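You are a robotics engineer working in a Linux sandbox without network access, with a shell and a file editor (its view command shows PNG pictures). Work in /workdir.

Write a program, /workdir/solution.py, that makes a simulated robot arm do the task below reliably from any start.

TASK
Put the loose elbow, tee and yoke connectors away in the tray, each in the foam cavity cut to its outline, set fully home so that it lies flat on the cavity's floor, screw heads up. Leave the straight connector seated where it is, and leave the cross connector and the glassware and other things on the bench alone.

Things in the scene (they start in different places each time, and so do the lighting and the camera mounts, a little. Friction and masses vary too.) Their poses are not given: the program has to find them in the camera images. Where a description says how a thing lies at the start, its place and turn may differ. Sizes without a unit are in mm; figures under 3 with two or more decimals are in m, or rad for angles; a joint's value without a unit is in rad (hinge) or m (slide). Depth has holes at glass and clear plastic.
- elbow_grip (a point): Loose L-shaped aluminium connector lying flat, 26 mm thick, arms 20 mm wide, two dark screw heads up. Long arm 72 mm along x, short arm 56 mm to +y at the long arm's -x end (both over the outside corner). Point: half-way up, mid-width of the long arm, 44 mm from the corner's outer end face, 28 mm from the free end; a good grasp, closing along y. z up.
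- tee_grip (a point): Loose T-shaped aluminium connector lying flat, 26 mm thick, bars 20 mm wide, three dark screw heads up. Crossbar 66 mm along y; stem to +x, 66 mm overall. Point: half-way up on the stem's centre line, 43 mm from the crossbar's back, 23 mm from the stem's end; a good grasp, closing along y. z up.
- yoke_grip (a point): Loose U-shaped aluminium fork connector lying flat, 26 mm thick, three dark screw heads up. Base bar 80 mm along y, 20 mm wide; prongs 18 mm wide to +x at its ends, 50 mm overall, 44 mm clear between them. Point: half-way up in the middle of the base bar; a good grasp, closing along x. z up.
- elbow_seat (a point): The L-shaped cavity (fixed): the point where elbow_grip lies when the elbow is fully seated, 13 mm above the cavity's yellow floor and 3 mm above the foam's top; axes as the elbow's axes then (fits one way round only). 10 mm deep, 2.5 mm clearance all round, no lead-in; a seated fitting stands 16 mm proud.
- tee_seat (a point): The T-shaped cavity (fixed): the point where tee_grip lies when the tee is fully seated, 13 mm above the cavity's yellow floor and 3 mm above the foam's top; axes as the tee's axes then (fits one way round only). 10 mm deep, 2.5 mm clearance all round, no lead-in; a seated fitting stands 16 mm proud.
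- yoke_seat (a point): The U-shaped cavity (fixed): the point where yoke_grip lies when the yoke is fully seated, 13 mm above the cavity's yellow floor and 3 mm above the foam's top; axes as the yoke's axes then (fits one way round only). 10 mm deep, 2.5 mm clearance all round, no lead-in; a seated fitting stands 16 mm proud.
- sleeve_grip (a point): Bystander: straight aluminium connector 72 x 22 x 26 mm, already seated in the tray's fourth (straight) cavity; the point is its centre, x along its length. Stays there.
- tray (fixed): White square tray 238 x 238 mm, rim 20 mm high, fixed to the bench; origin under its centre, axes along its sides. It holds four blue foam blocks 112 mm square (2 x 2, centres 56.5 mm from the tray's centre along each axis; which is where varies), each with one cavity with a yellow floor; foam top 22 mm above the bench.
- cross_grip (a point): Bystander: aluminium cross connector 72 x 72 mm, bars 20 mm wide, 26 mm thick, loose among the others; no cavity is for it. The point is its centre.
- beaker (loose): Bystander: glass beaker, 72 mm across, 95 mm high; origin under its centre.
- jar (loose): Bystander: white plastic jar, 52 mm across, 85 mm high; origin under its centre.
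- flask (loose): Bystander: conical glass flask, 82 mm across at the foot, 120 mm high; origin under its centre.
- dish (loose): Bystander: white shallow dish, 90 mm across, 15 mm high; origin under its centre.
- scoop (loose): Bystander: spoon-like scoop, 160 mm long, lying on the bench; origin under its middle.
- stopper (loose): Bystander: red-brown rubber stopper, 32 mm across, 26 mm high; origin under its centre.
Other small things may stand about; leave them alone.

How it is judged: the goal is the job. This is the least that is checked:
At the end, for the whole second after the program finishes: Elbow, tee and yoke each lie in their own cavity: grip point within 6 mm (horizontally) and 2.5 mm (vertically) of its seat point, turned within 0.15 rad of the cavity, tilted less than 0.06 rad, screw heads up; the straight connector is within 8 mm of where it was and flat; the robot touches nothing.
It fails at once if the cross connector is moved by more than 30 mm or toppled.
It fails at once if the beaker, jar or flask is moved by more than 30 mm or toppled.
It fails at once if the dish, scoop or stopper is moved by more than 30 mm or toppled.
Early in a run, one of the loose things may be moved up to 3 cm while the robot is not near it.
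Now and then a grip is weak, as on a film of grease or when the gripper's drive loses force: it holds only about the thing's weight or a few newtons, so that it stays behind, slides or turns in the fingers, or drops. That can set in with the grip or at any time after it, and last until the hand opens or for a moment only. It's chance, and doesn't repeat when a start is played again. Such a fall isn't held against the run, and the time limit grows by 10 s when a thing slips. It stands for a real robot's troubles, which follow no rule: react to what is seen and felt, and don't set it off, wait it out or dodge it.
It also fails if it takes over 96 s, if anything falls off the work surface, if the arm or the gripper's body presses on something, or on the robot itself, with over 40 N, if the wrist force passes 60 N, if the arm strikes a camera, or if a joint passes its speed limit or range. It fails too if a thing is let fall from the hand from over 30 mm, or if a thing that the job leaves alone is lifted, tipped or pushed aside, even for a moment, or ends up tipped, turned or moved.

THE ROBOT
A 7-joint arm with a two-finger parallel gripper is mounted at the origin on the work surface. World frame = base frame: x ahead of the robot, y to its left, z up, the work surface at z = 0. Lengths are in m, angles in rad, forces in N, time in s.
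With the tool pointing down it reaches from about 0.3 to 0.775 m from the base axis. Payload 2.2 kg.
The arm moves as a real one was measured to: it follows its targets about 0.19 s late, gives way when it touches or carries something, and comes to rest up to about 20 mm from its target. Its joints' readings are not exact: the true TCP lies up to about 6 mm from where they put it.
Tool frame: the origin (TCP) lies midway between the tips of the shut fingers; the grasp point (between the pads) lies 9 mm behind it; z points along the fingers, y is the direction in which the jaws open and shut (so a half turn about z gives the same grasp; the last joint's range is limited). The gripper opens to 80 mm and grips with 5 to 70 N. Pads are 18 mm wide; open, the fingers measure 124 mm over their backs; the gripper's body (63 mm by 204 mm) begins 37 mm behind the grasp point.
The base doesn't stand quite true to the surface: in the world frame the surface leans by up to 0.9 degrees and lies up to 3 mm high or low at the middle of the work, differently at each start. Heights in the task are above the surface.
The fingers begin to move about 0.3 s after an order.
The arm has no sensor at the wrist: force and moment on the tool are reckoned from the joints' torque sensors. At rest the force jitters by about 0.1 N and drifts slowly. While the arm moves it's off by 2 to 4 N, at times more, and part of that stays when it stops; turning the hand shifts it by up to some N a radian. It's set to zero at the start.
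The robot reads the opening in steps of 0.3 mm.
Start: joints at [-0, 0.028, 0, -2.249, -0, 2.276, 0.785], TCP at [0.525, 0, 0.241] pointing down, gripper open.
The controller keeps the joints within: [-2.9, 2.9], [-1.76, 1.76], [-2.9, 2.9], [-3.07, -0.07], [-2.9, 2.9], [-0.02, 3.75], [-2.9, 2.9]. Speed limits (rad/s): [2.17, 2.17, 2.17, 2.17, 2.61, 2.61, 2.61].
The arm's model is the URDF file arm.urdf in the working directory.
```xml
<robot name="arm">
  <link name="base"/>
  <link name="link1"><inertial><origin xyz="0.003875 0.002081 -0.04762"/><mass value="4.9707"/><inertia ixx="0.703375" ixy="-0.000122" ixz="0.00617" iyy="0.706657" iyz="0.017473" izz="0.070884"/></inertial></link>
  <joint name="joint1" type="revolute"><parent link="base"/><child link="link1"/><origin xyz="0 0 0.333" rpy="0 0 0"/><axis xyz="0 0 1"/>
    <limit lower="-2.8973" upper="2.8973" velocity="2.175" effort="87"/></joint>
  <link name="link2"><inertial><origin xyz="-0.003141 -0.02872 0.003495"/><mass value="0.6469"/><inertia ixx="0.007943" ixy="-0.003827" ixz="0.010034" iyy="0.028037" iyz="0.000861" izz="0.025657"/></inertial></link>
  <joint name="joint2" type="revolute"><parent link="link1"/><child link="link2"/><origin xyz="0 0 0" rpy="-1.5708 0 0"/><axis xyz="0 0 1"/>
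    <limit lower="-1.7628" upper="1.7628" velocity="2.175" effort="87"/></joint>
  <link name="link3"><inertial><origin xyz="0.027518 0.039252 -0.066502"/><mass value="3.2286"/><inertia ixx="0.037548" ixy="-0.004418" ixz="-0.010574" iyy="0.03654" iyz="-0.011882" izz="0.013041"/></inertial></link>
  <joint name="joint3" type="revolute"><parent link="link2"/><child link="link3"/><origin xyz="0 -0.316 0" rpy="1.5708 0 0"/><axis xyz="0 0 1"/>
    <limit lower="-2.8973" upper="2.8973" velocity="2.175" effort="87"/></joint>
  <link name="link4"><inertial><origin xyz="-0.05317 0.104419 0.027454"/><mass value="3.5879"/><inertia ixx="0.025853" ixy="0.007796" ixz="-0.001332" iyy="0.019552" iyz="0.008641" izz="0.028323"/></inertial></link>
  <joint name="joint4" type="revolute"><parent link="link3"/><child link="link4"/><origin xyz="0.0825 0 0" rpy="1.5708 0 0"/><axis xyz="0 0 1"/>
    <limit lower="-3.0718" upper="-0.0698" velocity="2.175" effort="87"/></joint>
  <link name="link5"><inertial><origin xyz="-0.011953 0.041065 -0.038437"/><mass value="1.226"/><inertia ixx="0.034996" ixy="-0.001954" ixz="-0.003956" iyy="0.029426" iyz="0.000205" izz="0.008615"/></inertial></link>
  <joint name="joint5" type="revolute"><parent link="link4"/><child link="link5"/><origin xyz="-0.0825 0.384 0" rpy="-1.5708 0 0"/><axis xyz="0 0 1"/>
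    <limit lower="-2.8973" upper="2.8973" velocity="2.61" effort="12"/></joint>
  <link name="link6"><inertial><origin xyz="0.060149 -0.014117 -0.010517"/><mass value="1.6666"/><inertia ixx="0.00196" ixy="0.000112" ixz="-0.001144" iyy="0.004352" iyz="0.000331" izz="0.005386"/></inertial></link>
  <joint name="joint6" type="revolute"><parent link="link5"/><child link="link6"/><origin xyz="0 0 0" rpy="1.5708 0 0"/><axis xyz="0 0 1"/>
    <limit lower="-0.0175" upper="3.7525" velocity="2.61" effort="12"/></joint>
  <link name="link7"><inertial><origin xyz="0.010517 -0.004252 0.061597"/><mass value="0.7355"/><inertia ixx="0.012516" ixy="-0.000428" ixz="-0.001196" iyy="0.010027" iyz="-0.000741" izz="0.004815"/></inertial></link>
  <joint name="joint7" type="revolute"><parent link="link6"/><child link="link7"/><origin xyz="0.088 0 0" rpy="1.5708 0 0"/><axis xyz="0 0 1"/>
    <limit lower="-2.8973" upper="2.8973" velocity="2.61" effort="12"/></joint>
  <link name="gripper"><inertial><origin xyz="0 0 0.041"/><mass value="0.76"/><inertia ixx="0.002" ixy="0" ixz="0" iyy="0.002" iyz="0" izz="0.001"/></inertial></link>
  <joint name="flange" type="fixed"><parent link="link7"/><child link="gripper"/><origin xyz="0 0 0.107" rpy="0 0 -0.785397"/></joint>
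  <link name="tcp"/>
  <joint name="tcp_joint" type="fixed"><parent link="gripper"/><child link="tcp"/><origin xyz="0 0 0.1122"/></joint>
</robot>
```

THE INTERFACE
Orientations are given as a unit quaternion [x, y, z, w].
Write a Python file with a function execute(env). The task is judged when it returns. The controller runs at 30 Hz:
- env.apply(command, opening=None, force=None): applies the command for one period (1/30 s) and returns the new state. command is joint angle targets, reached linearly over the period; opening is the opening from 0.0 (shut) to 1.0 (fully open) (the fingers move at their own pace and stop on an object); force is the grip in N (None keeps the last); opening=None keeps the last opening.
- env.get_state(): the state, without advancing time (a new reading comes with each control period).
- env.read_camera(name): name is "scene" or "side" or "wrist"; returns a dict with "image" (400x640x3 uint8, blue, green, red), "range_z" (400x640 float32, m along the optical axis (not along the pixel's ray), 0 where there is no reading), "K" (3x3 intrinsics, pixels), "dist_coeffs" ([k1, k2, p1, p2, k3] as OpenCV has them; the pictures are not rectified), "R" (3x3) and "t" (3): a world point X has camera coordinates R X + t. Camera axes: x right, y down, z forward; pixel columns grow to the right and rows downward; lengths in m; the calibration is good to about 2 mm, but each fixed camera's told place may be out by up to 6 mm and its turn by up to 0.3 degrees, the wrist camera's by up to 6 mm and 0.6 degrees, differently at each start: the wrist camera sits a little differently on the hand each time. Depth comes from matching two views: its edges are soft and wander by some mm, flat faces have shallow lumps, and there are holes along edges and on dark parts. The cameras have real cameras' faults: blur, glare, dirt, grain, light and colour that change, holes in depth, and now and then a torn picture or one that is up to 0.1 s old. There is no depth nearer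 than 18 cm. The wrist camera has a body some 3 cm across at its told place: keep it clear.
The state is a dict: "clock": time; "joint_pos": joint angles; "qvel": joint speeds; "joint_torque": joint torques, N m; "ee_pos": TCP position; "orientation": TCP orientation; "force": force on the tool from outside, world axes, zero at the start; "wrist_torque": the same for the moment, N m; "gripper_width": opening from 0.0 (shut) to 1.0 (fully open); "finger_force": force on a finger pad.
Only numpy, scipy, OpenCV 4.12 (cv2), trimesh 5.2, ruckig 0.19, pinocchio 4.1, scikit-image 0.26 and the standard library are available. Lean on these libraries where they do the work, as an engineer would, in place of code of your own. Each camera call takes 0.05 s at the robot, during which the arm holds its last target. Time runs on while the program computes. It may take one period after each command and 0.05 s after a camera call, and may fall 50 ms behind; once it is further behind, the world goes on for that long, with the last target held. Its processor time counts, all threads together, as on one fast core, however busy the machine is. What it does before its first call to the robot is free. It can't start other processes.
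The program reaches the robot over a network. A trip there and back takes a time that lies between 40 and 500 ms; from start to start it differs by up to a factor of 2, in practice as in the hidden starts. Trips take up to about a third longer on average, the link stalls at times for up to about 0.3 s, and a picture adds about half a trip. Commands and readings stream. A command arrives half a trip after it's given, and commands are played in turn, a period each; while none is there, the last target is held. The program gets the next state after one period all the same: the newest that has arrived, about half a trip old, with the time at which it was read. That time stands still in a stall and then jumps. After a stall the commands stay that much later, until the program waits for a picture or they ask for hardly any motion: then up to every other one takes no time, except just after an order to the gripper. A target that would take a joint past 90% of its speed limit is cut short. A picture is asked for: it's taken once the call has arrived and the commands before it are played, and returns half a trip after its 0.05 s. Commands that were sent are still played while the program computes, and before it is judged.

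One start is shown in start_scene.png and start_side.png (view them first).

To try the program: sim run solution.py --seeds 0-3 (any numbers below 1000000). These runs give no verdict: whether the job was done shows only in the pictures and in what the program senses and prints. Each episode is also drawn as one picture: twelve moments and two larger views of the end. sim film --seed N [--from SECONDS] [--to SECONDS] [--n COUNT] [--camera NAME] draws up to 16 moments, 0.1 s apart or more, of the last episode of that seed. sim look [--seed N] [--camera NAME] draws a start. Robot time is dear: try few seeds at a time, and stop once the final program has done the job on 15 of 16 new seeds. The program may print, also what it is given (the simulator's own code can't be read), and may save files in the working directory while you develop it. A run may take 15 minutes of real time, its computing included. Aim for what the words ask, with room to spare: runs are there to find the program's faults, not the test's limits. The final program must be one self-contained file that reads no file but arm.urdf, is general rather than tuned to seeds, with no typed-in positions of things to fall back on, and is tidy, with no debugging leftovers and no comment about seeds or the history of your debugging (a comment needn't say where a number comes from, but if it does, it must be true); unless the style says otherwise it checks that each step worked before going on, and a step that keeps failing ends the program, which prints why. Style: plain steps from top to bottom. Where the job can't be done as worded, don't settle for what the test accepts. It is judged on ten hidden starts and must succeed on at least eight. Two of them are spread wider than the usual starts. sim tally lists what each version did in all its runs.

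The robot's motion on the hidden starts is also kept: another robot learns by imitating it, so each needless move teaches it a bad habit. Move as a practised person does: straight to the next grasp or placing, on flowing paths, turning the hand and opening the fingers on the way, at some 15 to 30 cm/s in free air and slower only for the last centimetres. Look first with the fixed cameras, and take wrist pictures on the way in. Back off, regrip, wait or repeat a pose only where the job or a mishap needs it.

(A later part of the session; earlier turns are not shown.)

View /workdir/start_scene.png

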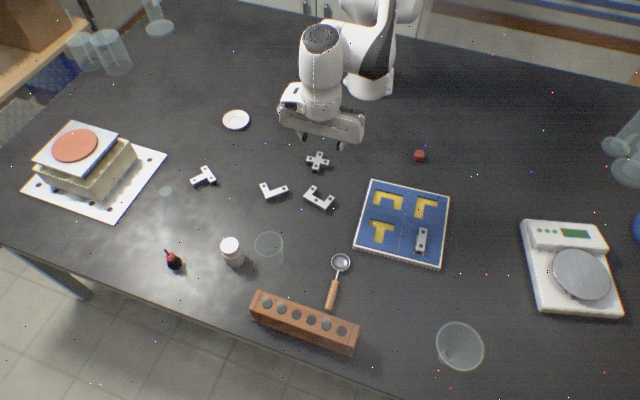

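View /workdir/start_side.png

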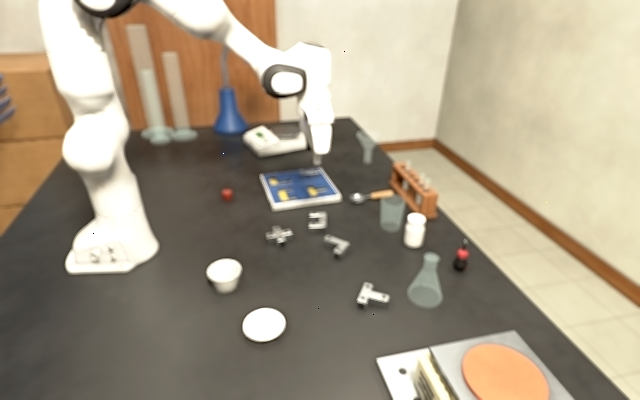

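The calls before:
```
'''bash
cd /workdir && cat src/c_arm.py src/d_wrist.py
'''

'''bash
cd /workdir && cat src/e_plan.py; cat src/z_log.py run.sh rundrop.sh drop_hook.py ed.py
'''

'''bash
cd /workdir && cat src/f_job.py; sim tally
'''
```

```text
# ---------------------------------------------------------------- the arm

# The hand frame is the tool frame turned upright: origin at the TCP, x towards the wrist camera, z up.
UPRIGHT = np.diag([1.0, -1.0, -1.0, 1.0])

# The arm's springs, dampers, friction and standing torque errors, fitted to recordings of its motion.
JOINT_SPRING = np.diag([40.0, 30, 50, 25, 35, 25, 10])
JOINT_DAMPER = np.diag([4.0, 6, 5, 5, 3, 2, 1])
FLANGE_SPRING = np.diag([400.0, 400, 400, 15, 15, 15])
FLANGE_DAMPER = np.diag([37.0, 37, 37, 2, 2, 2])
FRICTION = np.array([0.95, 0.85, 0.81, 0.71, 0.84, 0.73, 0.54])
FRICTION_PER_GRAVITY = np.array([0, 0.012, 0, 0.011, 0, 0, 0])
BIAS = np.array([-0.29, -0.18, 0.04, -0.35, -0.04, -0.11, -0.04])
BIAS_PER_GRAVITY = np.array([0, 0.039, 0, 0.067, 0, 0, 0])

JOINT_LOW = np.array([-2.86, -1.72, -2.86, -3.03, -2.86, 0.02, -2.82])
JOINT_HIGH = np.array([2.86, 1.72, 2.86, -0.11, 2.86, 3.71, 2.82])
LAST_JOINT_LIMIT = 2.72      # for planning grasps and seats; the rest is kept for corrections
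MAX_OPENING = 80 * MM


class Arm:
    """Follows stations (x, y, z, yaw, tilt x, tilt y, elbow swivel) of the hand, given in the bench frame.

    The arm is soft and its joints stick, so each target is set ahead of the wanted joint angles by just
    what the springs need to overcome inertia, damping, friction and the load.
    """

    def __init__(self, env, model):
        self.env, self.model, self.data = env, model, model.createData()
        self.tcp, self.flange = model.getFrameId("tcp"), model.getFrameId("gripper")
        self.state = env.get_state()
        self.q = np.array(self.state["joint_pos"], float)
        self.recent = deque([self.q] * 14, maxlen=14)
        self.speed, self.push = np.zeros(7), np.zeros(7)
        self.bench = np.eye(4)
        self.reading_error = np.zeros(7)
        self.load = 0.0
        self.opening, self.force = MAX_OPENING, 20.0
        self.station = self.station_for(self.hand_at(self.q), 0.0)

    def tool_in_world(self, q):
        pin.framesForwardKinematics(self.model, self.data, q)
        return self.data.oMf[self.tcp].homogeneous

    def hand_at(self, q):
        return inverse(self.bench) @ self.tool_in_world(q + self.reading_error) @ UPRIGHT

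    @property
    def hand(self):
        return self.hand_at(np.array(self.state["joint_pos"]))

    @property
    def width(self):
        return self.state["gripper_width"] * MAX_OPENING

    @staticmethod
    def station_for(hand, near_yaw, swivel=0.0):
        return np.r_[hand[:3, 3], near_yaw + wrap(yaw_of(hand) - near_yaw), tilt_of(hand[:3, 2]), swivel]

    @staticmethod
    def hand_for(station):
        return pose(station[:3], station[3], station[4:6])

    def reframe(self, bench, reading_error):
        """Take up a better calibration without moving."""
        self.bench, self.reading_error = bench, reading_error
        self.station = self.station_for(self.hand_at(self.q), self.station[3], self.station[6])

    def jacobian(self, q, frame):
        return pin.computeFrameJacobian(self.model, self.data, q, frame, pin.LOCAL_WORLD_ALIGNED)

    def solve(self, station, q, rounds=3):
        """Joint angles for a station, starting from q and cut to the joints' ranges; None if it is out of reach.

        The spare freedom keeps joint 3 near the station's swivel and joint 5 near zero, off the wrist's singularity.
        """
        goal = self.bench @ self.hand_for(station) @ UPRIGHT
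        q = q + self.reading_error
        for _ in range(rounds):
            T, J = self.tool_in_world(q), self.jacobian(q, self.tcp)
            error = np.r_[goal[:3, 3] - T[:3, 3], pin.log3(goal[:3, :3] @ T[:3, :3].T)]
            spare = np.linalg.svd(J)[2][6] * [0, 0, 1, 0, 0.3, 0, 0]
            step = np.linalg.solve(np.vstack([J, spare]), np.r_[error, spare[2] * station[6] - spare @ q])
            q += step / max(1, np.abs(step).max() / 0.5)
        return np.clip(q - self.reading_error, JOINT_LOW, JOINT_HIGH) if np.abs(error).max() < 1e-3 else None

    @staticmethod
    def last_joint(hand, yaw):
        return np.pi / 4 + np.arctan2(hand[1, 3], hand[0, 3]) - yaw

    def reach(self, hand, yaw, limit=LAST_JOINT_LIMIT):
        """The station for a hand pose with this unwrapped yaw; the elbow swings out if the last joint needs it."""
        bearing, last = np.arctan2(hand[1, 3], hand[0, 3]), self.last_joint(hand, yaw)
        if abs(last) > limit + 0.45:
            return None
        widest = np.interp(np.linalg.norm(hand[:2, 3]), (0.35, 0.7), (0.4, 1.4))
        for swivel in -np.sign(last) * np.arange(0, widest, 0.15):
            station = self.station_for(hand, yaw, swivel)
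            q = self.solve(station, np.array([bearing - swivel / 2, 0.5, swivel / 2, -2.0, 0, 2.5, last]), rounds=10)
            if q is None or q[3] <= JOINT_LOW[3]:
                return None
            if abs(q[6]) < limit:
                near_singular = np.hypot(*station[4:6]) > 0.2 and q[5] + 0.2 * abs(q[4]) > 2.95
                return None if near_singular else station
        return None

    def step(self, station):
        q = self.solve(station, self.q)
        if q is None:
            raise Failure(f"the path leaves the arm's reach at {np.round(station[:4], 3)}")
        speed = (q - self.q) / DT
        acceleration = (speed - self.speed) / DT
        self.q, self.speed, self.station = q, speed, station
        self.recent.append(q)
        # Readings come late, so a joint counts as off only if it is outside all that was lately asked of it.
        read = np.array(self.state["joint_pos"])
        off = np.clip(read, np.min(self.recent, 0), np.max(self.recent, 0)) - read
        self.push += 0.4 * (np.clip(speed / 0.006 + off / 0.0012, -1, 1) - self.push)
        gravity = pin.computeGeneralizedGravity(self.model, self.data, q).copy()
        inertia = pin.rnea(self.model, self.data, q, speed, acceleration) - gravity
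        friction = FRICTION + FRICTION_PER_GRAVITY * np.abs(gravity)
        J = self.jacobian(q, self.flange)
        torque = (BIAS + BIAS_PER_GRAVITY * gravity + inertia + friction * self.push + self.load * J[2]
                  + (JOINT_DAMPER + J.T @ FLANGE_DAMPER @ J) @ speed)
        target = q + np.linalg.solve(JOINT_SPRING + J.T @ FLANGE_SPRING @ J, torque)
        self.state = self.env.apply(np.clip(target, JOINT_LOW - 0.03, JOINT_HIGH + 0.03), self.opening / MAX_OPENING, self.force)

    def wait(self, seconds, until=lambda: False):
        """Hold the station for at most this long; True if the condition came about."""
        for _ in range(round(seconds / DT)):
            if until():
                return True
            self.step(self.station)
        return until()

    def follow(self, path, stop=lambda: False):
        """Follow a path; False if the condition stopped it, in which case the arm has been braked smoothly."""
        for i, station in enumerate(path):
            if stop():
                for ahead in i - 1 + np.cumsum(np.linspace(0.95, 0.05, 10)):
                    self.step(np.array([np.interp(ahead, np.arange(len(path)), column) for column in path.T]))
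                return False
            self.step(station)
        return True

    def picture(self, name):
        view = View(self.env.read_camera(name))
        self.state = self.env.get_state()
        return view


# ---------------------------------------------------------------- the wrist camera

# Landmarks on the fingers' outline in the depth picture, in the hand frame, measured by touch and from many views.
TIP_X, TIP_Z = 9.0 * MM, 3.4 * MM
FINGER_BACK, FINGER_BACK_Z = 13.3 * MM, 8.7 * MM
STEREO_BASE = 55 * MM      # from the length of the fingers' shadows in the depth
OPENING, NARROW_OPENING = 44 * MM, 33 * MM


def pinhole(K, points):
    return points[:, :2] / points[:, 2:] * np.diag(K)[:2] + K[:2, 2]


def consensus(values):
    """The value that most of these pixel coordinates agree on, or NaN."""
    close = np.abs(values - np.median(values)) < 1.6 if len(values) else np.zeros(1, bool)
    return values[close].mean() if close.mean() > 0.7 else np.nan


class WristCamera:
    """Takes wrist pictures, and uses each to correct the camera's mount and the arm's idea of level and height."""

    def __init__(self, arm):
        self.arm, self.K, self.told_mount, self.corrections = arm, None, None, []

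    def mount(self, correction=None):
        if correction is None:
            correction = np.median(self.corrections or [np.zeros(4)], 0)
        return pose(correction[:3] * MM) @ self.told_mount @ pose(yaw=correction[3] / 100)

    def fit_to_fingers(self, view):
        """The camera's shift and roll on the hand that fit the open fingers' outline; None if that is unclear.

        The fingers are too near to have depth, so they show as crisp holes. The left finger's pad and the
        right finger's back are the edges that no stereo shadow touches.
        """
        def landmarks(correction):
            points = np.array([[TIP_X, OPENING / 2, TIP_Z], [TIP_X, -OPENING / 2 - 6 * MM, TIP_Z],
                               [TIP_X, -OPENING / 2 - FINGER_BACK, FINGER_BACK_Z]])
            pad, tip, back = pinhole(view.K, transform(inverse(self.mount(correction)), points))
            return np.array([pad[0], back[0], pad[1], tip[1]])

        hole = cv2.medianBlur(np.uint8(view.depth == 0), 3)
        tops = 399.5 - np.argmin(hole[::-1], axis=0)
        if np.sum(tops < 373) < 200:
            return None
        rows = int(np.median(tops[tops < 373]) + 0.5) + np.arange(5, 26)
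        edges = []
        for start, slope in zip(landmarks(np.zeros(4))[:2].astype(int) - 60, (0, 0.72)):
            edges.append(consensus(start + np.argmin(hole[rows, start:], axis=1) - 0.5 - slope * (rows - rows.mean())))
        if np.isnan(edges).any():
            return None
        seen = np.r_[edges, [consensus(tops[int(u) - 65:int(u) - 20]) for u in edges]]
        if np.isnan(seen).any():
            return None
        correction = least_squares(lambda c: landmarks(c) - seen, np.zeros(4), xtol=1e-3).x
        return correction if np.abs(correction[:3]).max() < 14 and abs(correction[3]) < 2.5 else None

    def level(self, view, mount, tray):
        """Put any lean and height of the bench and foam in the view down to the arm's readings; False if neither shows."""
        arm = self.arm
        q = np.array(arm.state["joint_pos"])
        for _ in range(2):
            view.place(arm.hand_at(q) @ mount)
            p = view.sparse(5)
            foam = over_tray(tray, p, -15 * MM)
            p[foam, 2] -= FOAM_TOP
            ground = fit_plane(p[foam | ~over_tray(tray, p, 15 * MM)], arm.station, np.array([8, 4, 2, 1.5]) * MM)
            if ground is None or abs(ground[2, 3]) > 20 * MM or ground[2, 2] < np.cos(0.07):
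                return False
            reading_error = arm.reading_error.copy()
            reading_error[4:6] -= np.linalg.solve(arm.jacobian(q, arm.tcp)[3:5, 4:6], tilt_of(ground[:3, 2]))
            arm.reframe(arm.bench @ pose((0, 0, ground[2, 3])), reading_error)
        view.place(arm.hand_at(q) @ mount)
        return True

    def look(self, tray):
        arm = self.arm
        for _ in range(4):
            arm.wait(2 * DT)
            view = arm.picture("wrist")
            if self.told_mount is None:
                self.K, self.told_mount = view.K, inverse(arm.bench @ arm.hand) @ view.told
            correction = self.fit_to_fingers(view) if abs(arm.width - OPENING) < 0.6 * MM else None
            if correction is not None:
                self.corrections.append(correction)
            if self.level(view, self.mount(), tray):
                return view
        raise Failure("the wrist camera does not show the bench")


def locate_seat(view, name, expected):
    """The part's seated pose, from the rim of its cavity; None if the cavity is not plainly seen."""
    cells = grid_about(middle_of(name, expected), 0.09, Shape.CELL)
    height = view.hit_at(at_height(cells, FOAM_TOP))[..., 2]
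    evidence = np.where(height > FOAM_TOP + 5 * MM, 0, ramp(FOAM_TOP - height, 1 * MM, 6 * MM))
    score, flat = CAVITY[name].match(evidence, cells, middle_of(name, expected), 24 * MM)
    if score < 0.35 or abs(wrap(yaw_of(flat) - yaw_of(expected))) > 0.35:
        return None
    p = view.near(flat, 80 * MM)
    flat, misfit = CAVITY[name].refine(flat, p[p[:, 2] < FOAM_TOP - 7 * MM], p[np.abs(p[:, 2] - FOAM_TOP) < 3 * MM])
    return pose((0, 0, CAVITY_FLOOR + THICKNESS)) @ flat if misfit < 0.02 else None


def locate_part(view, name, plane, reach):
    """The pose of a part whose top face lies in a plane, within reach of the plane's origin; None if it is not there."""
    cells = grid_about((0, 0), reach + 60 * MM, Shape.CELL)
    height = transform(inverse(plane), view.hit_at(transform(plane, at_height(cells, 0.0))))[..., 2]
    evidence = np.where(height > 6 * MM, -0.3, ramp(height, -12 * MM, -4 * MM)).astype(np.float32)
    score, flat = PART[name].match(evidence, cells, np.zeros(2), reach)
    rival = max(shape.match(evidence, cells, middle_of(name, flat), 18 * MM)[0] for shape in PART.values())
    if score < max(0.45, rival - 0.03):
        return None
    p = transform(inverse(plane), view.near(plane @ flat, 80 * MM))
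    flat, misfit = PART[name].refine(flat, p[np.abs(p[:, 2]) < 7 * MM], p[p[:, 2] < -14 * MM])
    return plane @ flat if misfit < 0.05 else None


def top_faces(view, tray):
    """The main upward face of each thing that stands out from the bench or the foam, as a pose at its middle."""
    points = view.points[::2, ::2]
    support = np.where(over_tray(tray, points, 4 * MM), FOAM_TOP, 0)
    standing = ndimage.binary_opening((points[..., 2] > support + 9 * MM) & (points[..., 2] < 0.1), np.ones((3, 3)))
    labels, count = ndimage.label(ndimage.binary_closing(standing, np.ones((3, 3))))
    random = np.random.default_rng(0)
    for label in range(1, count + 1):
        p = points[standing & (labels == label)].astype(float)
        for _ in range(2):
            if len(p) < 250:
                break
            a, b, c = p[random.integers(len(p), size=(3, 120))]
            normals = np.cross(b - a, c - a)
            normals *= np.copysign(1, normals[:, 2:]) / (np.linalg.norm(normals, axis=1, keepdims=True) + 1e-12)
            on = (np.abs(p @ normals.T - np.sum(a * normals, 1)) < 1.5 * MM) & (normals[:, 2] > 0.7)
            best = on.sum(0).argmax()
            if on[:, best].sum() < 200:
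                break
            rough = pose(p[on[:, best]].mean(0), tilt=tilt_of(normals[best]))
            face = rough @ fit_plane(transform(inverse(rough), p[on[:, best]]), np.zeros(2), [3 * MM])
            yield pose(face[:3, 3]) if face[2, 2] > np.cos(0.05) else face
            p = p[np.abs(transform(inverse(face), p)[:, 2]) > 4 * MM]


def screws_up(view, name, part):
    """Whether dark screw heads show where the top face has them."""
    head, around = (np.median(view.colour_at(transform(part, at_height(SCREWS[name][:, None] + radius * circle(12), 0.0))), (1, 2))
                    for radius in (2 * MM, 7.5 * MM))
    return np.any(head < 0.9 * around)


def is_seated(view, name, seat):
    """Whether the part's top face is where it is when seated. A face that gives no depth is taken on trust."""
    cells = grid_about((0, 0), 50 * MM, 2 * MM)
    height = view.hit_at(transform(seat, at_height(cells, 0.0)))[..., 2][PART[name].distance(cells) < -5 * MM]
    height = height[np.isfinite(height)]
    return len(height) < 20 or np.mean(np.abs(height - seat[2, 3]) < 3 * MM) > 0.75


def locate_in_hand(view, hand, name, expected):
    """The held part's pose in the hand frame; None if its outline does not fit any way of lying between the pads.

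    Like the fingers, the part is a hole in the depth. Its stereo shadow lies to the left, so the hole's right
    edge, and its upper edge where nothing higher lies to the right, are the part's true outline.
    """
    outline = grown(OUTLINE[name], -0.3 * MM)      # its edges are a little rounded
    corners = np.vstack([at_height(outline, -0.3 * MM), at_height(outline, 0.3 * MM - THICKNESS)])
    n = np.arange(len(outline))
    starts, ends = np.r_[n, n + len(n), n], np.r_[np.roll(n, 1), np.roll(n, 1) + len(n), n + len(n)]
    to_camera = inverse(view.camera) @ hand

    def project(T, points):
        return pinhole(view.K, transform(to_camera @ T, points))

    column, row = project(np.eye(4), np.array([[TIP_X, 0, TIP_Z]]))[0].astype(int)
    hole = cv2.morphologyEx(np.uint8(view.depth == 0), cv2.MORPH_OPEN, np.ones((7, 41), np.uint8))
    labels = ndimage.label(hole)[0]
    hole = (labels == labels[395, column]) & (hole > 0)
    beyond = cv2.distanceTransform(np.uint8(~hole), cv2.DIST_L2, 3)
    hole = hole[:row - 5]
    rows = np.flatnonzero(hole.any(1))
    if len(rows) < 8:
        return None
    drawn, pixels = np.zeros((400, 640), np.uint8), project(expected, corners).astype(np.int32)
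    for start, end in zip(starts, ends):
        cv2.line(drawn, pixels[start], pixels[end], 1)
    tops = np.where(drawn[:row - 5].any(0), drawn.argmax(0), 400)
    own = ndimage.binary_erosion((tops < 400) & (tops < np.minimum.accumulate(tops[::-1])[::-1] + 4), np.ones(21))
    columns = np.flatnonzero(own & hole.any(0))
    columns, rights = columns[::len(columns) // 50 + 1], 639.5 - np.argmax(hole[rows, ::-1], axis=1)
    seen = np.vstack([np.c_[rights, rows][rights < 636][::2], np.c_[columns, hole.argmax(0)[columns] - 0.5]])
    if len(seen) < 20:
        return None

    def held(p):
        """Slid by p[:3] mm, and turned by p[3] about z and p[4] about the jaws' axis, in thirtieths of a radian."""
        return pose(p[:3] * MM + [0, 0, 6 * MM], p[3] / 30, (0, p[4] / 30)) @ pose((0, 0, -6 * MM)) @ expected

    def errors(p):
        pixels = project(held(p), corners)
        along, offset = pixels[ends] - pixels[starts], seen[:, None] - pixels[starts]
        share = np.clip(np.sum(offset * along, -1) / np.sum(along ** 2, -1), 0, 1)
        to_edge = np.linalg.norm(offset - share[..., None] * along, axis=-1).min(1)
        return np.r_[to_edge, 3 * ndimage.map_coordinates(beyond, pixels.T[::-1], order=1, mode="constant")]

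    def residuals(p, stiffness):
        error = errors(p)
        return np.r_[error / np.sqrt(1 + error / 2), stiffness * p]

    # A firm grip leaves the part as it was taken. Only if that does not fit is it free to have sunk and turned.
    for stiffness, pitches, tolerance in (([1, 2, 4, 5, 10], [0], 1.3), ([2, 2, 0.5, 5, 0.3], [0, -4, 4, -10, 10, -20, 20], 1.8)):
        fits = [least_squares(residuals, np.array([0.0, 0, 0, 0, pitch]), args=(stiffness,), xtol=1e-3, ftol=1e-3, max_nfev=20)
                for pitch in pitches]
        p = min(fits, key=lambda fit: fit.cost).x
        error = errors(p)
        if np.percentile(error[:len(seen)], 85) < tolerance and error[len(seen):].max() < 15 and abs(p[0]) < 2.2:
            return held(p)
    return None


def viewpoint(camera, name, held, seat):
    """A hand pose, above and a little aside from its seating pose, from which the cavity shows past the held part."""
    hand, mount, outline = seat @ inverse(held), camera.mount(), grown(OUTLINE[name], CAVITY_GAP)
    rim = np.linspace(outline, np.roll(outline, -1, 0), 4, endpoint=False).reshape(-1, 2)
    rim = transform(seat, at_height(rim, FOAM_TOP - seat[2, 3]))
    eyes = transform(inverse(held) @ mount, np.linspace(0, STEREO_BASE, 3)[:, None] * [1, 0, 0])[:, None]
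    faces = np.array([0, -THICKNESS / 2, -THICKNESS])[:, None, None, None]
    options = []
    for back, aside in product(np.arange(-20, 61, 10) * MM, np.arange(-80, 81, 20) * MM):
        above = pose((*hand[:2, 3], FOAM_TOP + LOOK_HEIGHT + 10 * MM), yaw_of(hand)) @ pose((-back, aside, 0))
        u, v = pinhole(camera.K, transform(inverse(above @ mount), rim)).T
        sight = transform(inverse(above @ held), rim) - eyes
        hidden = (PART[name].distance(eyes + sight * (faces - eyes[..., 2:]) / sight[..., 2:]) < 1 * MM).any((0, 1))
        shown = np.mean((u > 10) & (u < 630) & (v > 5) & (v < 300) & ~hidden)
        options.append((min(shown, 0.85) - 2 * np.hypot(back, aside), above))
    return max(options, key=lambda option: option[0])[1]
```

```text
# ---------------------------------------------------------------- grasps and paths

GRIP_DEPTH = 12.5 * MM      # fingertips below the part's top, which keeps them 3.5 mm above the foam
GRIP_FORCE = 50.0
PART_WEIGHT = 1.6
LOOK_HEIGHT = 110 * MM      # TCP above what it looks at, which keeps that within the wrist camera's depth range
FAST, TURN_RATE, SLOW, CREEP = 0.27, 1.7, 0.07, 0.025

# Places to grip, in the part's frame: x and y in mm, the bar's direction, and a cost for being far from the
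# centre of mass. Each can be taken either way round.
GRIPS = {
    "elbow": [(-5, 0, 0, 0), (6, 0, 0, 0.6), (17, 0, 0, 1.5), (-34, 27, np.pi / 2, 1.5), (-34, 36, np.pi / 2, 2)],
    "tee": [(-5, 0, 0, 0), (4, 0, 0, 0.6), (13, 0, 0, 1.5), (-33, 25, np.pi / 2, 2.5), (-33, -25, np.pi / 2, 2.5)],
    "yoke": [(0, 0, np.pi / 2, 0), (0, 6, np.pi / 2, 0.8), (0, -6, np.pi / 2, 0.8), (27, 31, 0, 2), (27, -31, 0, 2)],
}
LEAN = 0.35                 # about the jaws' axis, to keep the gripper's body off something tall

# Clearances for the fingertips, the knuckles, the gripper's body and the wrist camera.
LEAST_ROOM = np.array([1, 1, 5, 5]) * MM
AMPLE_ROOM = np.array([8, 8, 22, 20]) * MM

Grasp = namedtuple("Grasp", "cost name station opening goal")


def clearances(hand, obstacles, opening):
    """The distances from fingertips, knuckles, gripper body and wrist camera to the nearest obstacle."""
    half = opening / 2 / MM
    boxes = np.array([(-11, 11, -half - 16, half + 16, 0), (-13, 13, -half - 24, half + 24, 17),
                      (-32, 32, -102, 102, 46), (32, 106, 0, 46, 72)]) * MM
    p = transform(inverse(hand), obstacles[np.linalg.norm(obstacles[:, :2] - hand[:2, 3], axis=1) < 0.17])
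    if not len(p):
        return np.full(4, 0.05)
    x0, x1, y0, y1, bottom = boxes.T[..., None]
    gaps = np.maximum([np.maximum(x0 - p[:, 0], p[:, 0] - x1), np.maximum(y0 - p[:, 1], p[:, 1] - y1), bottom - p[:, 2]], 0)
    return np.minimum(np.linalg.norm(gaps, axis=0).min(1), 0.05)


def without(obstacles, name, T):
    """The obstacles other than this part itself."""
    local = transform(inverse(T), obstacles)
    return obstacles[(PART[name].distance(local) > 6 * MM) | (local[:, 2] > 15 * MM)]


def turns(yaw, near):
    """The ways to unwrap a yaw, the nearest first."""
    nearest = near + wrap(yaw - near)
    return nearest, nearest - np.copysign(2 * np.pi, nearest - near)


def grips(name):
    """Each way to hold the part, as the hand's pose in the part's frame, with its cost."""
    for (x, y, direction, cost), flip, lean in product(GRIPS[name], (0, np.pi), (0, LEAN, -LEAN)):
        below = GRIP_DEPTH - 5 * MM - TIP_X * abs(np.sin(lean))
        grip = pose((x * MM, y * MM, -5 * MM), direction + flip) @ pose(tilt=(0, lean)) @ pose((0, 0, -below))
        blocks_view = transform(inverse(grip), at_height(OUTLINE[name], 0.0))[:, 0].max() > 52 * MM
        yield grip, cost + 2.5 * (lean != 0) + blocks_view


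def choose_grasp(arm, name, part, goal, obstacles, blocked):
    """The grasp that is clear at both ends, within the joints' ranges and quickest; None if there is none."""
    near_part = obstacles[np.linalg.norm(obstacles[:, :2] - part[:2, 3], axis=1) < 0.2]
    near_goal = obstacles[(np.linalg.norm(obstacles[:, :2] - goal[:2, 3], axis=1) < 0.2) & (obstacles[:, 2] > TALL)]
    options = []
    for grip, cost in grips(name):
        take, put = part @ grip, goal @ grip
        if any(np.linalg.norm(take[:3, 3] - hand[:3, 3]) < 15 * MM and abs(take[:3, 1] @ hand[:3, 1]) > 0.95
               and take[:3, 2] @ hand[:3, 2] > 0.98 for hand in blocked):
            continue
        opening, room = OPENING, clearances(take, near_part, OPENING)
        if room[:2].min() < 9 * MM:
            opening, room = NARROW_OPENING, clearances(take, near_part, NARROW_OPENING)
        room = np.array([room, clearances(put, near_goal, NARROW_OPENING)])
        if np.any(room < LEAST_ROOM):
            continue
        cost += 10 * np.sum(np.maximum(1 - room / AMPLE_ROOM, 0) ** 2)
        for take_yaw in turns(yaw_of(take), arm.station[3]):
            for put_yaw in turns(yaw_of(put), take_yaw):
                strain = np.abs([arm.last_joint(take, take_yaw), arm.last_joint(put, put_yaw)]) - LAST_JOINT_LIMIT
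                if strain.max() < 0.45:
                    turn = abs(take_yaw - arm.station[3]) / TURN_RATE
                    time = max(np.linalg.norm(take[:2, 3] - arm.station[:2]) / FAST, turn) + abs(put_yaw - take_yaw) / TURN_RATE
                    options.append((cost + np.sum(strain > 0) + 0.5 * time + 0.25 * turn, grip, opening, take_yaw, put_yaw))
    for cost, grip, opening, take_yaw, put_yaw in sorted(options, key=lambda option: option[0]):
        station = arm.reach(part @ grip, take_yaw)
        if station is not None and arm.reach(goal @ grip, put_yaw) is not None:
            return Grasp(cost, name, station, opening, goal)
    return None


def free_spots(name, part, obstacles):
    """Poses near the part, flat on the bench, with room all round for the fingers; the nearest first."""
    for radius in np.array([50, 90, 130, 180]) * MM:
        for step in radius * circle(12):
            spot = pose((*(part[:2, 3] + step), THICKNESS), yaw_of(part))
            if 0.4 < np.linalg.norm(spot[:2, 3]) < 0.7 and PART[name].distance(transform(inverse(spot), obstacles)).min() > 32 * MM:
                yield spot


def station_near(arm, hand):
    """The station for a hand pose that needs the least turning; None if it is out of reach."""
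    for yaw in turns(yaw_of(hand), arm.station[3]):
        for limit in (LAST_JOINT_LIMIT, JOINT_HIGH[6] - 0.02):
            station = arm.reach(hand, yaw, limit)
            if station is not None:
                return station
    return None


def lifted(station, height):
    return station + np.r_[0, 0, height, 0, 0, 0, 0]


def upright(station):
    return station * [1, 1, 1, 1, 0, 0, 1]


def smooth_path(start, legs, rounding=0.6):
    """Stations, one a period, along straight legs (station, speed), with the corners and the ends rounded in time."""
    stations, times = [start], [0.0]
    for station, speed in legs:
        change = np.abs(station - stations[-1])
        swing = np.arctan2(station[1], station[0]) - np.arctan2(stations[-1][1], stations[-1][0])
        turn = max(change[3], abs(station[3] - stations[-1][3] - swing))
        times.append(times[-1] + max(np.linalg.norm(change[:3]) / speed, turn / TURN_RATE, change[4:].max() / 0.7, 1e-3))
        stations.append(station)
    window = np.hanning(round(rounding / DT) + 2)[1:-1]
    t = np.arange(2 - len(window), np.ceil(times[-1] / DT) + len(window)) * DT
    return np.stack([np.convolve(np.interp(t, times, column), window / window.sum(), "valid")
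                     for column in np.transpose(stations)], 1)


def clearest(paths, obstacles):
    """The first of the paths that keeps off the tall things as well as its ends do, or else the last."""
    tall = obstacles[obstacles[:, 2] > TALL]
    for path in paths:
        room = np.array([clearances(Arm.hand_for(station), tall, OPENING) for station in (*path[::3], path[-1])])
        if np.all(room >= np.minimum(np.minimum(room[0], room[-1]) - 2 * MM, 25 * MM)):
            break
    return path


def path_across(start, goal, obstacles, first=0.0, first_speed=SLOW):
    """Up from the start, slowly over the first stretch, and over to a goal in free air."""
    def legs(height):
        rise = max(height - start[2], 0)
        over = [(lifted(goal, height - goal[2]), FAST)] if height > goal[2] + 10 * MM else []
        return [(lifted(start, min(rise, first)), first_speed), (lifted(start, rise), FAST), *over, (goal, FAST)]
    return clearest((smooth_path(start, legs(height)) for height in np.array([85, 115, 145, 180]) * MM), obstacles)


def path_down(start, goal, last, last_speed, obstacles):
    """From free air into line over the goal, then straight down, slowly over the last stretch."""
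    drop = start[2] - goal[2]
    heights = [last + share * (drop - last) for share in (0.35, 0.7, 1.0)]
    return clearest((smooth_path(start, [(lifted(goal, height), 0.2), (lifted(goal, last), 0.18), (goal, last_speed)])
                     for height in heights), obstacles)




import pickle as _pk, traceback as _tb
_LOG=dict(steps=[],pics=[],notes=[])
def NOTE(d): _LOG['notes'].append(dict(d,pic=len(_LOG['pics'])-1,step=len(_LOG['steps'])))
_step=Arm.step
def _s(self,st):
    _step(self,st);_LOG['steps'].append((self.station,self.q,self.state,self.hand,self.opening))
Arm.step=_s
class _Env:
    def __init__(s,e):s.e=e;s.get_state=e.get_state
    def apply(s,q,o=None,f=None):
        _LOG.setdefault('cmd',[]).append((np.array(q),_A[0].load));return s.e.apply(q,o,f)
    def read_camera(s,n):
        c=s.e.read_camera(n);_LOG['pics'].append((n,c,s.e.get_state(),len(_LOG['steps'])));return c
_ex=execute
def execute(env):
    try:_ex(_Env(env))
    except Exception:print(_tb.format_exc())
    f='data/r_%.5f.pkl'%_LOG['pics'][0][1]['t'][0];print('LOG',f);_pk.dump(_LOG,open(f,'wb'))
_A=[]
_ai=Arm.__init__
def _i(s,*a):_ai(s,*a);_A.append(s)
Arm.__init__=_i
def _err():
    a=_A[0];h=a.hand;return np.round(np.r_[h[:3,3]-a.station[:3],wrap(yaw_of(h)-a.station[3])]*1e3,1)
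def _t():return '%5.1f'%_A[0].state['clock']
_lih=locate_in_hand
def locate_in_hand(v,hand,n,e):
    r=_lih(v,hand,n,e);NOTE(dict(kind='held',name=n,hand=hand,camera=v.camera,expected=e,result=r))
    if r is None:print(_t(),' inhand None')
    else:d=r@inverse(e);print(_t(),' inhand',np.round(np.r_[transform(d,np.array([0,0,.006]))*1e3-[0,0,6],yaw_of(d)*1e3,tilt_of(d[:3,2])[1]*1e3],1),'hover err',_err())
    return r
_pick=pick
def pick(a,c,l,n):
    e=l.parts[n];R=_pick(a,c,l,n);r=R[1]
    if r is not None:print(_t(),n,'grip',np.round(inverse(r)[:3,3]*1e3,1),'err',_err(),'moved',np.round((l.parts[n]-e)[:2,3]*1e3),'room',np.round(clearances(a.hand,l.around(n),NARROW_OPENING)*1e3),'sw',a.station[6].round(1),'ff',round(a.state['finger_force']))
    return R
_rel=release
def release(a):
    print(_t(),' release err',_err());return _rel(a)
_fi=feel_in
def feel_in(a,s):
    print(_t(),' FEEL IN',_err());return _fi(a,s)
_se=search
def search(a,c,l,n,s):
    print(_t(),' SEARCH',n,np.round(s,3));r=_se(a,c,l,n,s);print(_t(),' found',l.parts[n][:3,3].round(3),tilt_of(l.parts[n][:3,2]).round(2));return r
_is=is_seated
def is_seated(v,n,s):
    T=locate_part(v,n,pose(middle_of(n,s)),.012);c=grid_about((0,0),.05,.002);h=v.hit_at(transform(s,at_height(c,0.)))[...,2][PART[n].distance(c)<-.005]
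    print(_t(),' final',n,'z',np.round(np.nanpercentile(h,(10,50,90))*1e3,1),'valid',np.isfinite(h).mean().round(2),'screws',T is not None and screws_up(v,n,T));return _is(v,n,s)
_lo=WristCamera.look
def _l(s,t):
    v=_lo(s,t);NOTE(dict(kind='look',camera=v.camera,hand=s.arm.hand,tray=t));return v
WristCamera.look=_l
cd /workdir; cat src/[a-f]_*.py src/z_log.py > dev.py
sim run dev.py --seeds $1 | tee out.txt | grep -v -E "LOG|printed:"
awk '/^seed .*: /{s=$2;gsub(":","",s)} /LOG/{system("mv "$2" data/r"s".pkl")}' out.txt
cd /workdir; cat src/[a-f]_*.py src/z_log.py drop_hook.py > dev_drop.py
sim run dev_drop.py --seeds $1 | tee out.txt | grep -v -E "LOG|printed:"
awk '/^seed .*: /{s=$2;gsub(":","",s)} /LOG/{system("mv "$2" data/r"s".pkl")}' out.txt

_D=dict(n=0,left=0)
_ap=_Env.apply
def _apply(s,q,o=None,f=None):
    a=_A[0];tray=_LOG['notes'][0]['tray'] if _LOG['notes'] else None
    if a.load>0 and tray is not None and not _D['left'] and _D.get('done',0)<2:
        y=a.station[1]-tray[1,3]
        if (y>-.30 and a.station[2]>.07) if _D.get('done',0)==0 else (y>-.13 and a.station[2]>.09 and _D['n']>250):
            _D['left']=7;_D['done']=_D.get('done',0)+1;_D['n']=0;print(_t(),'FORCED DROP')
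    _D['n']+=1
    if _D['left']:_D['left']-=1;o=.29
    return _ap(s,q,o,f)
_Env.apply=_apply
def sub(f,*pairs):
    s=open(f).read()
    for a,b in pairs:
        assert a in s,(f,a)
        s=s.replace(a,b)
    open(f,'w').write(s)
def between(f,a,b,new):
    s=open(f).read();i=s.index(a);j=s.index(b,i) if b else len(s);open(f,'w').write(s[:i]+new+s[j:])
```

```text
# ---------------------------------------------------------------- the job

TRIES = 4


class Slipped(Exception):
    """The part has left the fingers."""

    def __init__(self, where):
        self.where = where


class Layout:
    """Where the tray, the seats, the loose parts and the obstacles are."""

    def __init__(self, arm):
        for _ in range(TRIES):
            scene, side = arm.picture("scene"), arm.picture("side")
            bench = find_bench([scene, side])
            if bench is None:
                continue
            line_up(scene, side, bench)
            self.bench, self.tray = bench, find_tray(scene)
            if self.tray is None:
                continue
            self.seats, self.parts = find_seats(scene, self.tray), find_parts(scene, side, self.tray)
            if len(self.seats) == len(JOB) and any(name in self.parts for name in JOB):
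                self.obstacles = find_obstacles([scene, side], self.parts)
                self.close_to = {}     # what the wrist camera saw round each part
                self.blocked = []      # hand poses that proved not to be free
                return
        raise Failure("the fixed cameras do not show the tray, its three cavities and a loose part")

    def around(self, name):
        """The obstacles other than this part."""
        obstacles = np.vstack([self.obstacles, self.close_to.get(name, np.empty((0, 3)))])
        return without(obstacles, name, self.parts[name]) if name in self.parts else obstacles

    def forget(self, name):
        self.close_to.pop(name, None)
        self.obstacles = self.around(name)
        self.parts.pop(name, None)

    def update(self, view, name, part):
        """Take the part's pose and the things round it from a wrist picture."""
        self.forget(name)
        old = self.obstacles
        gone = (view.hit_at(at_height(old[None, :, :2], 8 * MM))[0, :, 2] < 4 * MM) & (old[:, 2] < TALL)
        height = cv2.medianBlur(np.nan_to_num(view.points[..., 2]), 5)[::6, ::6]
        new = view.points[::6, ::6]
        new = new[(height > 9 * MM) & (height < 0.13) & (np.abs(new[..., 2] - height) < 3 * MM)]
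        self.close_to[name] = new[np.unique(np.round(new / (5 * MM)), axis=0, return_index=True)[1]]
        self.obstacles = np.vstack([old[~gone], top_face(name, part)])
        self.parts[name] = part


def holding(arm):
    return 15 * MM < arm.width < 24 * MM


def grip_depth(held):
    """How far below the held part's top the lower corner of the fingertips is."""
    return -transform(inverse(held), np.array([[TIP_X, 0, 0], [-TIP_X, 0, 0]]))[:, 2].min()


def release(arm):
    """Open the fingers where they are, taking any pressure off while they get going."""
    arm.opening, arm.load = NARROW_OPENING, 0.0
    relaxed = lifted(arm.station, np.clip(arm.hand[2, 3] - arm.station[2], 0, 4 * MM))
    arm.follow(smooth_path(arm.station, [(relaxed, SLOW)], rounding=0.25))
    if not arm.wait(2.0, until=lambda: arm.width > 22 * MM):
        raise Failure("the fingers do not open")


def go_look(arm, camera, layout, station):
    """Go over to a station, opening the fingers on the way, and take a wrist picture."""
    path = path_across(arm.station, station, np.vstack([layout.obstacles, *layout.close_to.values()]))
    rising = np.sum(path[:, 2] < min(arm.station[2] + 20 * MM, path[:, 2].min() + 20 * MM)) if arm.station[2] < TALL else 0
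    arm.follow(path[:rising])
    arm.opening = OPENING
    arm.follow(path[rising:])
    arm.wait(1.0, until=lambda: abs(arm.width - OPENING) < 0.6 * MM)
    return camera.look(layout.tray)


def overlook(arm, xy, height):
    """A station, with the hand turned as it is, from which the wrist camera has this spot in mid-picture."""
    hand = pose((*xy[:2], height), arm.station[3]) @ pose((0.42 * height - 60 * MM, -20 * MM, 0))
    hand[:2, 3] *= np.clip(np.linalg.norm(hand[:2, 3]), 0.33, 0.72) / np.linalg.norm(hand[:2, 3])
    return arm.station_for(hand, arm.station[3])


def find_in_view(view, layout, name):
    """The part wherever it shows, flat or leaning, on the bench or on the tray; None if it does not show."""
    for face in top_faces(view, layout.tray):
        part = locate_part(view, name, face, 24 * MM)
        if part is not None:
            if not screws_up(view, name, part):
                raise Failure(f"the {name} lies with its screw heads down")
            return part
    return None


def search(arm, camera, layout, name, spots):
    """Find a part that is not where it was thought to be: from above the given spots, then with the fixed cameras."""
    def with_fixed_cameras():
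        scene, side = arm.picture("scene"), arm.picture("side")
        line_up(scene, side, layout.bench)
        seen = find_parts(scene, side, layout.tray)
        yield from (middle_of(other, T) for other, T in sorted(seen.items(), key=lambda item: item[0] != name))
        yield layout.tray[:3, 3]

    layout.forget(name)
    for spot in chain(spots, with_fixed_cameras()):
        view = go_look(arm, camera, layout, overlook(arm, spot, 0.2))
        part = find_in_view(view, layout, name)
        if part is not None:
            layout.update(view, name, part)
            return
    raise Failure(f"the {name} is not to be seen lying screw heads up")


def plan_grasp(arm, layout, names):
    """The best grasp of any of these parts that takes it to its seat or, failing that, to a free spot on the bench."""
    def choose(name, start, goal):
        return choose_grasp(arm, name, start, goal, layout.around(name), layout.blocked)

    names = [name for name in names if name in layout.parts]
    grasps = list(filter(None, (choose(name, layout.parts[name], layout.seats[name]) for name in names)))
    if grasps:
        return min(grasps, key=lambda grasp: grasp.cost)
    for name in names:
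        for spot in islice(free_spots(name, layout.parts[name], layout.around(name)), 12):
            onward = choose(name, spot, layout.seats[name])
            grasp = onward and onward.cost < 4 and choose(name, layout.parts[name], spot)
            if grasp:
                return grasp
    raise Failure(f"no grasp of the {' or the '.join(names)} is within reach and clear of the things around")


def pick(arm, camera, layout, name):
    """Grasp the part; returns the grasp and the part's pose in the hand frame, or None for both if it is to be tried again."""
    expected = layout.parts[name]
    above = upright(plan_grasp(arm, layout, [name]).station)
    above[2] = expected[2, 3] + LOOK_HEIGHT
    view = go_look(arm, camera, layout, above)
    part = locate_part(view, name, pose(middle_of(name, expected), tilt=tilt_of(expected[:3, 2])), 48 * MM)
    if part is None:
        part = find_in_view(view, layout, name)
    if part is None:
        print(f"The {name} is not where it was seen.")
        search(arm, camera, layout, name, [middle_of(name, expected)])
        return None, None
    if not camera.corrections:
        raise Failure("the wrist camera does not show the fingers plainly enough to aim by")
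    layout.update(view, name, part)

    grasp = plan_grasp(arm, layout, [name])
    path = path_down(arm.station, grasp.station, 15 * MM, SLOW, layout.around(name))
    arm.opening = grasp.opening
    arm.follow(path[:-11])
    arm.opening, arm.force = 0.0, GRIP_FORCE      # the fingers are slow to start, and close as the hand arrives
    arm.follow(path[-11:])
    arm.wait(1.5, until=lambda: arm.width < 15 * MM or (holding(arm) and arm.state["finger_force"] > 2))
    stopped_short = arm.hand[2, 3] > grasp.station[2] + 6 * MM
    if stopped_short:
        layout.blocked.append(arm.hand_for(grasp.station))
    if stopped_short or not holding(arm):
        print(f"The hand was stopped above the {name}." if stopped_short else f"The fingers did not close on the {name}.")
        release(arm)
        return None, None
    arm.load = PART_WEIGHT
    return grasp, inverse(arm.hand) @ part


def move_holding(arm, path):
    """Follow a path with a part in the hand, and stop if it is lost."""
    track = deque([arm.hand[:3, 3]], maxlen=8)

    def lost():
        track.append(arm.hand[:3, 3])
        return not holding(arm)

    if not arm.follow(path, stop=lost):
        raise Slipped(track[0])


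def set_down(arm, layout, name, spot, held):
    """Lay the held part on the bench. A light grip lets the bench push it flat if it hangs askew."""
    goal, obstacles = station_near(arm, spot @ inverse(held)), layout.around(name)
    if goal is None:
        raise Failure(f"the {name} cannot be set down")
    move_holding(arm, path_across(arm.station, lifted(goal, 110 * MM), obstacles, first=4 * MM))
    arm.force = 15.0
    move_holding(arm, path_down(arm.station, goal, 45 * MM, 1.5 * CREEP, obstacles))
    release(arm)
    layout.forget(name)
    layout.parts[name] = spot


def allow_for_turn(arm, layout, name, held, turned):
    """The pose in the hand to set a part down by, which has turned in the fingers: as much of the turn as there is room for."""
    for turn in np.clip(turned, -0.5, 0.5) * np.array([1, 0.5]):
        leaning = pose(tilt=(0, turn)) @ pose((0, 0, -TIP_X * abs(turn))) @ held
        hand = layout.parts[name] @ inverse(leaning)
        if np.all(clearances(hand, layout.around(name), NARROW_OPENING) > 2 * LEAST_ROOM) and station_near(arm, hand) is not None:
            return leaning
    return held


def is_down(arm, seated):
    """Whether the part is in the cavity. On the foam it would hold the hand 10 mm high."""
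    arm.wait(0.6, until=lambda: arm.hand[2, 3] < seated[2] + 3 * MM)
    return arm.hand[2, 3] < seated[2] + 6.5 * MM


def feel_in(arm, seated):
    """Slide the part, which rests on the foam, in a widening spiral until it drops in; True if it is home."""
    resting = lifted(seated, arm.hand[2, 3] - seated[2] - 2.5 * MM)
    arm.follow(smooth_path(arm.station, [(resting, SLOW)], rounding=0.25))
    t = np.linspace(0, 1, 90)[:, None]
    spiral = resting + np.c_[5 * MM * t * np.cos(6 * np.pi * t), 5 * MM * t * np.sin(6 * np.pi * t), 0 * t,
                             0.04 * t * np.sin(10 * np.pi * t), np.zeros((len(t), 3))]
    if arm.follow(spiral, stop=lambda: arm.hand[2, 3] < resting[2] + 1 * MM):
        return False
    goal = np.r_[arm.hand[:2, 3], seated[2] - 4 * MM, seated[3:]]
    arm.follow(smooth_path(arm.station, [(goal, CREEP)], rounding=0.25))
    return is_down(arm, seated)


def place(arm, camera, layout, name, taken):
    """Carry the part to its cavity and seat it; False if it had to be laid back where it came from."""
    held, turned, obstacles = taken, 0.0, layout.around(name)
    for _ in range(2):
        # Stop short of the cavity, where the camera sees it past the part.
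        above = station_near(arm, layout.seats[name] @ inverse(held))
        if above is None:
            break
        above = np.r_[viewpoint(camera, name, held, layout.seats[name])[:3, 3], upright(above)[3:]]
        slowly = 14 * MM if over_tray(layout.tray, arm.station[:3]) else 4 * MM
        move_holding(arm, path_across(arm.station, above, obstacles, first=slowly))

        # Measure the cavity and the part in the hand from the same picture.
        for _ in range(2):
            view = camera.look(layout.tray)
            if not holding(arm):
                raise Slipped(arm.hand[:3, 3])
            seat, held = locate_seat(view, name, layout.seats[name]), locate_in_hand(view, arm.hand, name, held)
            if seat is not None and held is not None:
                break
            held = taken
        else:
            print(f"The {name}'s cavity is not clear to see." if seat is None else f"The {name} has shifted in the fingers.")
            break
        layout.seats[name], turned = seat, tilt_of((held @ inverse(taken))[:3, 2])[1]
        seated = station_near(arm, seat @ inverse(held))
        if seated is None or abs(turned) > 0.2 or not 4 * MM < grip_depth(held) < 15.5 * MM:
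            print(f"The {name} cannot be seated as it now lies in the fingers.")
            break

        # Lower it in, press lightly, and let go once the hand's height shows that it is down.
        move_holding(arm, path_down(arm.station, lifted(seated, -4 * MM), 22 * MM, CREEP, obstacles))
        if is_down(arm, seated) or feel_in(arm, seated):
            release(arm)
            layout.forget(name)
            return True
        print(f"The {name} does not go down into its cavity.")

    set_down(arm, layout, name, layout.parts[name], allow_for_turn(arm, layout, name, taken, turned))
    return False


def put_away(arm, camera, layout, name):
    for _ in range(TRIES + 1):
        grasp, held = pick(arm, camera, layout, name)
        if held is None:
            continue
        try:
            if grasp.goal is not layout.seats[name]:
                print(f"The {name} is hemmed in, so it is moved clear first.")
                set_down(arm, layout, name, grasp.goal, held)
            elif place(arm, camera, layout, name, held):
                return
        except Slipped as slip:
            print(f"The {name} has slipped out of the fingers.")
            arm.load = 0.0
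            if np.linalg.norm(slip.where - grasp.station[:3]) > 20 * MM:
                search(arm, camera, layout, name, [slip.where, grasp.station[:3]])
    raise Failure(f"the {name} is not in its cavity after {TRIES + 1} tries")


def do_job(arm):
    # Look with the fixed cameras, and set up the wrist camera, while the fingers go to their working opening.
    arm.opening = OPENING
    arm.step(arm.station)
    layout = Layout(arm)
    arm.reframe(layout.bench, arm.reading_error)
    camera = WristCamera(arm)
    arm.wait(1.0, until=lambda: abs(arm.width - OPENING) < 0.6 * MM)
    camera.look(layout.tray)

    left = list(JOB)
    for _ in range(TRIES):
        # Put the parts away, the handiest first.
        while left:
            if not any(name in layout.parts for name in left):
                search(arm, camera, layout, left[0], [])
            name = plan_grasp(arm, layout, left).name
            put_away(arm, camera, layout, name)
            left.remove(name)

        # Withdraw upwards, and from there check that all three lie flat on their cavities' floors.
        view = go_look(arm, camera, layout, overlook(arm, layout.tray[:3, 3], 0.25))
        left = [name for name in JOB if not is_seated(view, name, layout.seats[name])]
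        if not left:
            return
        for name in left:
            print(f"The {name} is not fully home.")
            part = find_in_view(view, layout, name)
            if part is not None:
                layout.update(view, name, part)
    raise Failure(f"still not fully home: {', '.join(left)}")


def execute(env):
    model = pin.buildModelFromUrdf("arm.urdf")
    try:
        do_job(Arm(env, model))
        print("Elbow, tee and yoke are seated.")
    except Failure as reason:
        print(f"Stopped: {reason}.")
versions 1-2: 4 runs
version 3, snap.py: 14 runs, on seeds 6-19; peak wrist force 0 N, highest fall 0 mm, largest shift of a thing to be left alone 0 mm
version 4, cal.py: 3 runs, on seeds 5,13,17; peak wrist force 20 N, highest fall 0 mm, largest shift of a thing to be left alone 0 mm
version 5, dev.py: 2 runs, on seeds 7,11; peak wrist force 17 N, highest fall 0 mm, largest shift of a thing to be left alone 0 mm
version 6, dev.py: 2 runs, on seeds 7,16; peak wrist force 12 N, highest fall 0 mm, largest shift of a thing to be left alone 0 mm
version 7, dev.py: 4 runs, on seeds 2,8,12,19; peak wrist force 20 N, highest fall 0 mm, largest shift of a thing to be left alone 1 mm
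version 8, ident2.py: 1 runs, on seeds 11; peak wrist force 1 N, highest fall 0 mm, largest shift of a thing to be left alone 0 mm
version 9, dev.py: 4 runs, on seeds 2,6,10,14; peak wrist force 8 N, highest fall 0 mm, largest shift of a thing to be left alone 0 mm
version 10, dev.py: 4 runs, on seeds 2,20-22; peak wrist force 7 N, highest fall 0 mm, largest shift of a thing to be left alone 0 mm
version 11, dev.py: 6 runs, on seeds 20,23-27; peak wrist force 7 N, highest fall 0 mm, largest shift of a thing to be left alone 0 mm
version 12, dev.py: 1 runs, on seeds 24; peak wrist force 8 N, highest fall 0 mm, largest shift of a thing to be left alone 0 mm
version 13, dev_drop.py: 3 runs, on seeds 13,15,17; peak wrist force 3 N, highest fall 74 mm, largest shift of a thing to be left alone 0 mm
version 14, dev_drop.py: 3 runs, on seeds 13,15,17; peak wrist force 8 N, highest fall 75 mm, largest shift of a thing to be left alone 0 mm
The program as it stands hasn't run.
```

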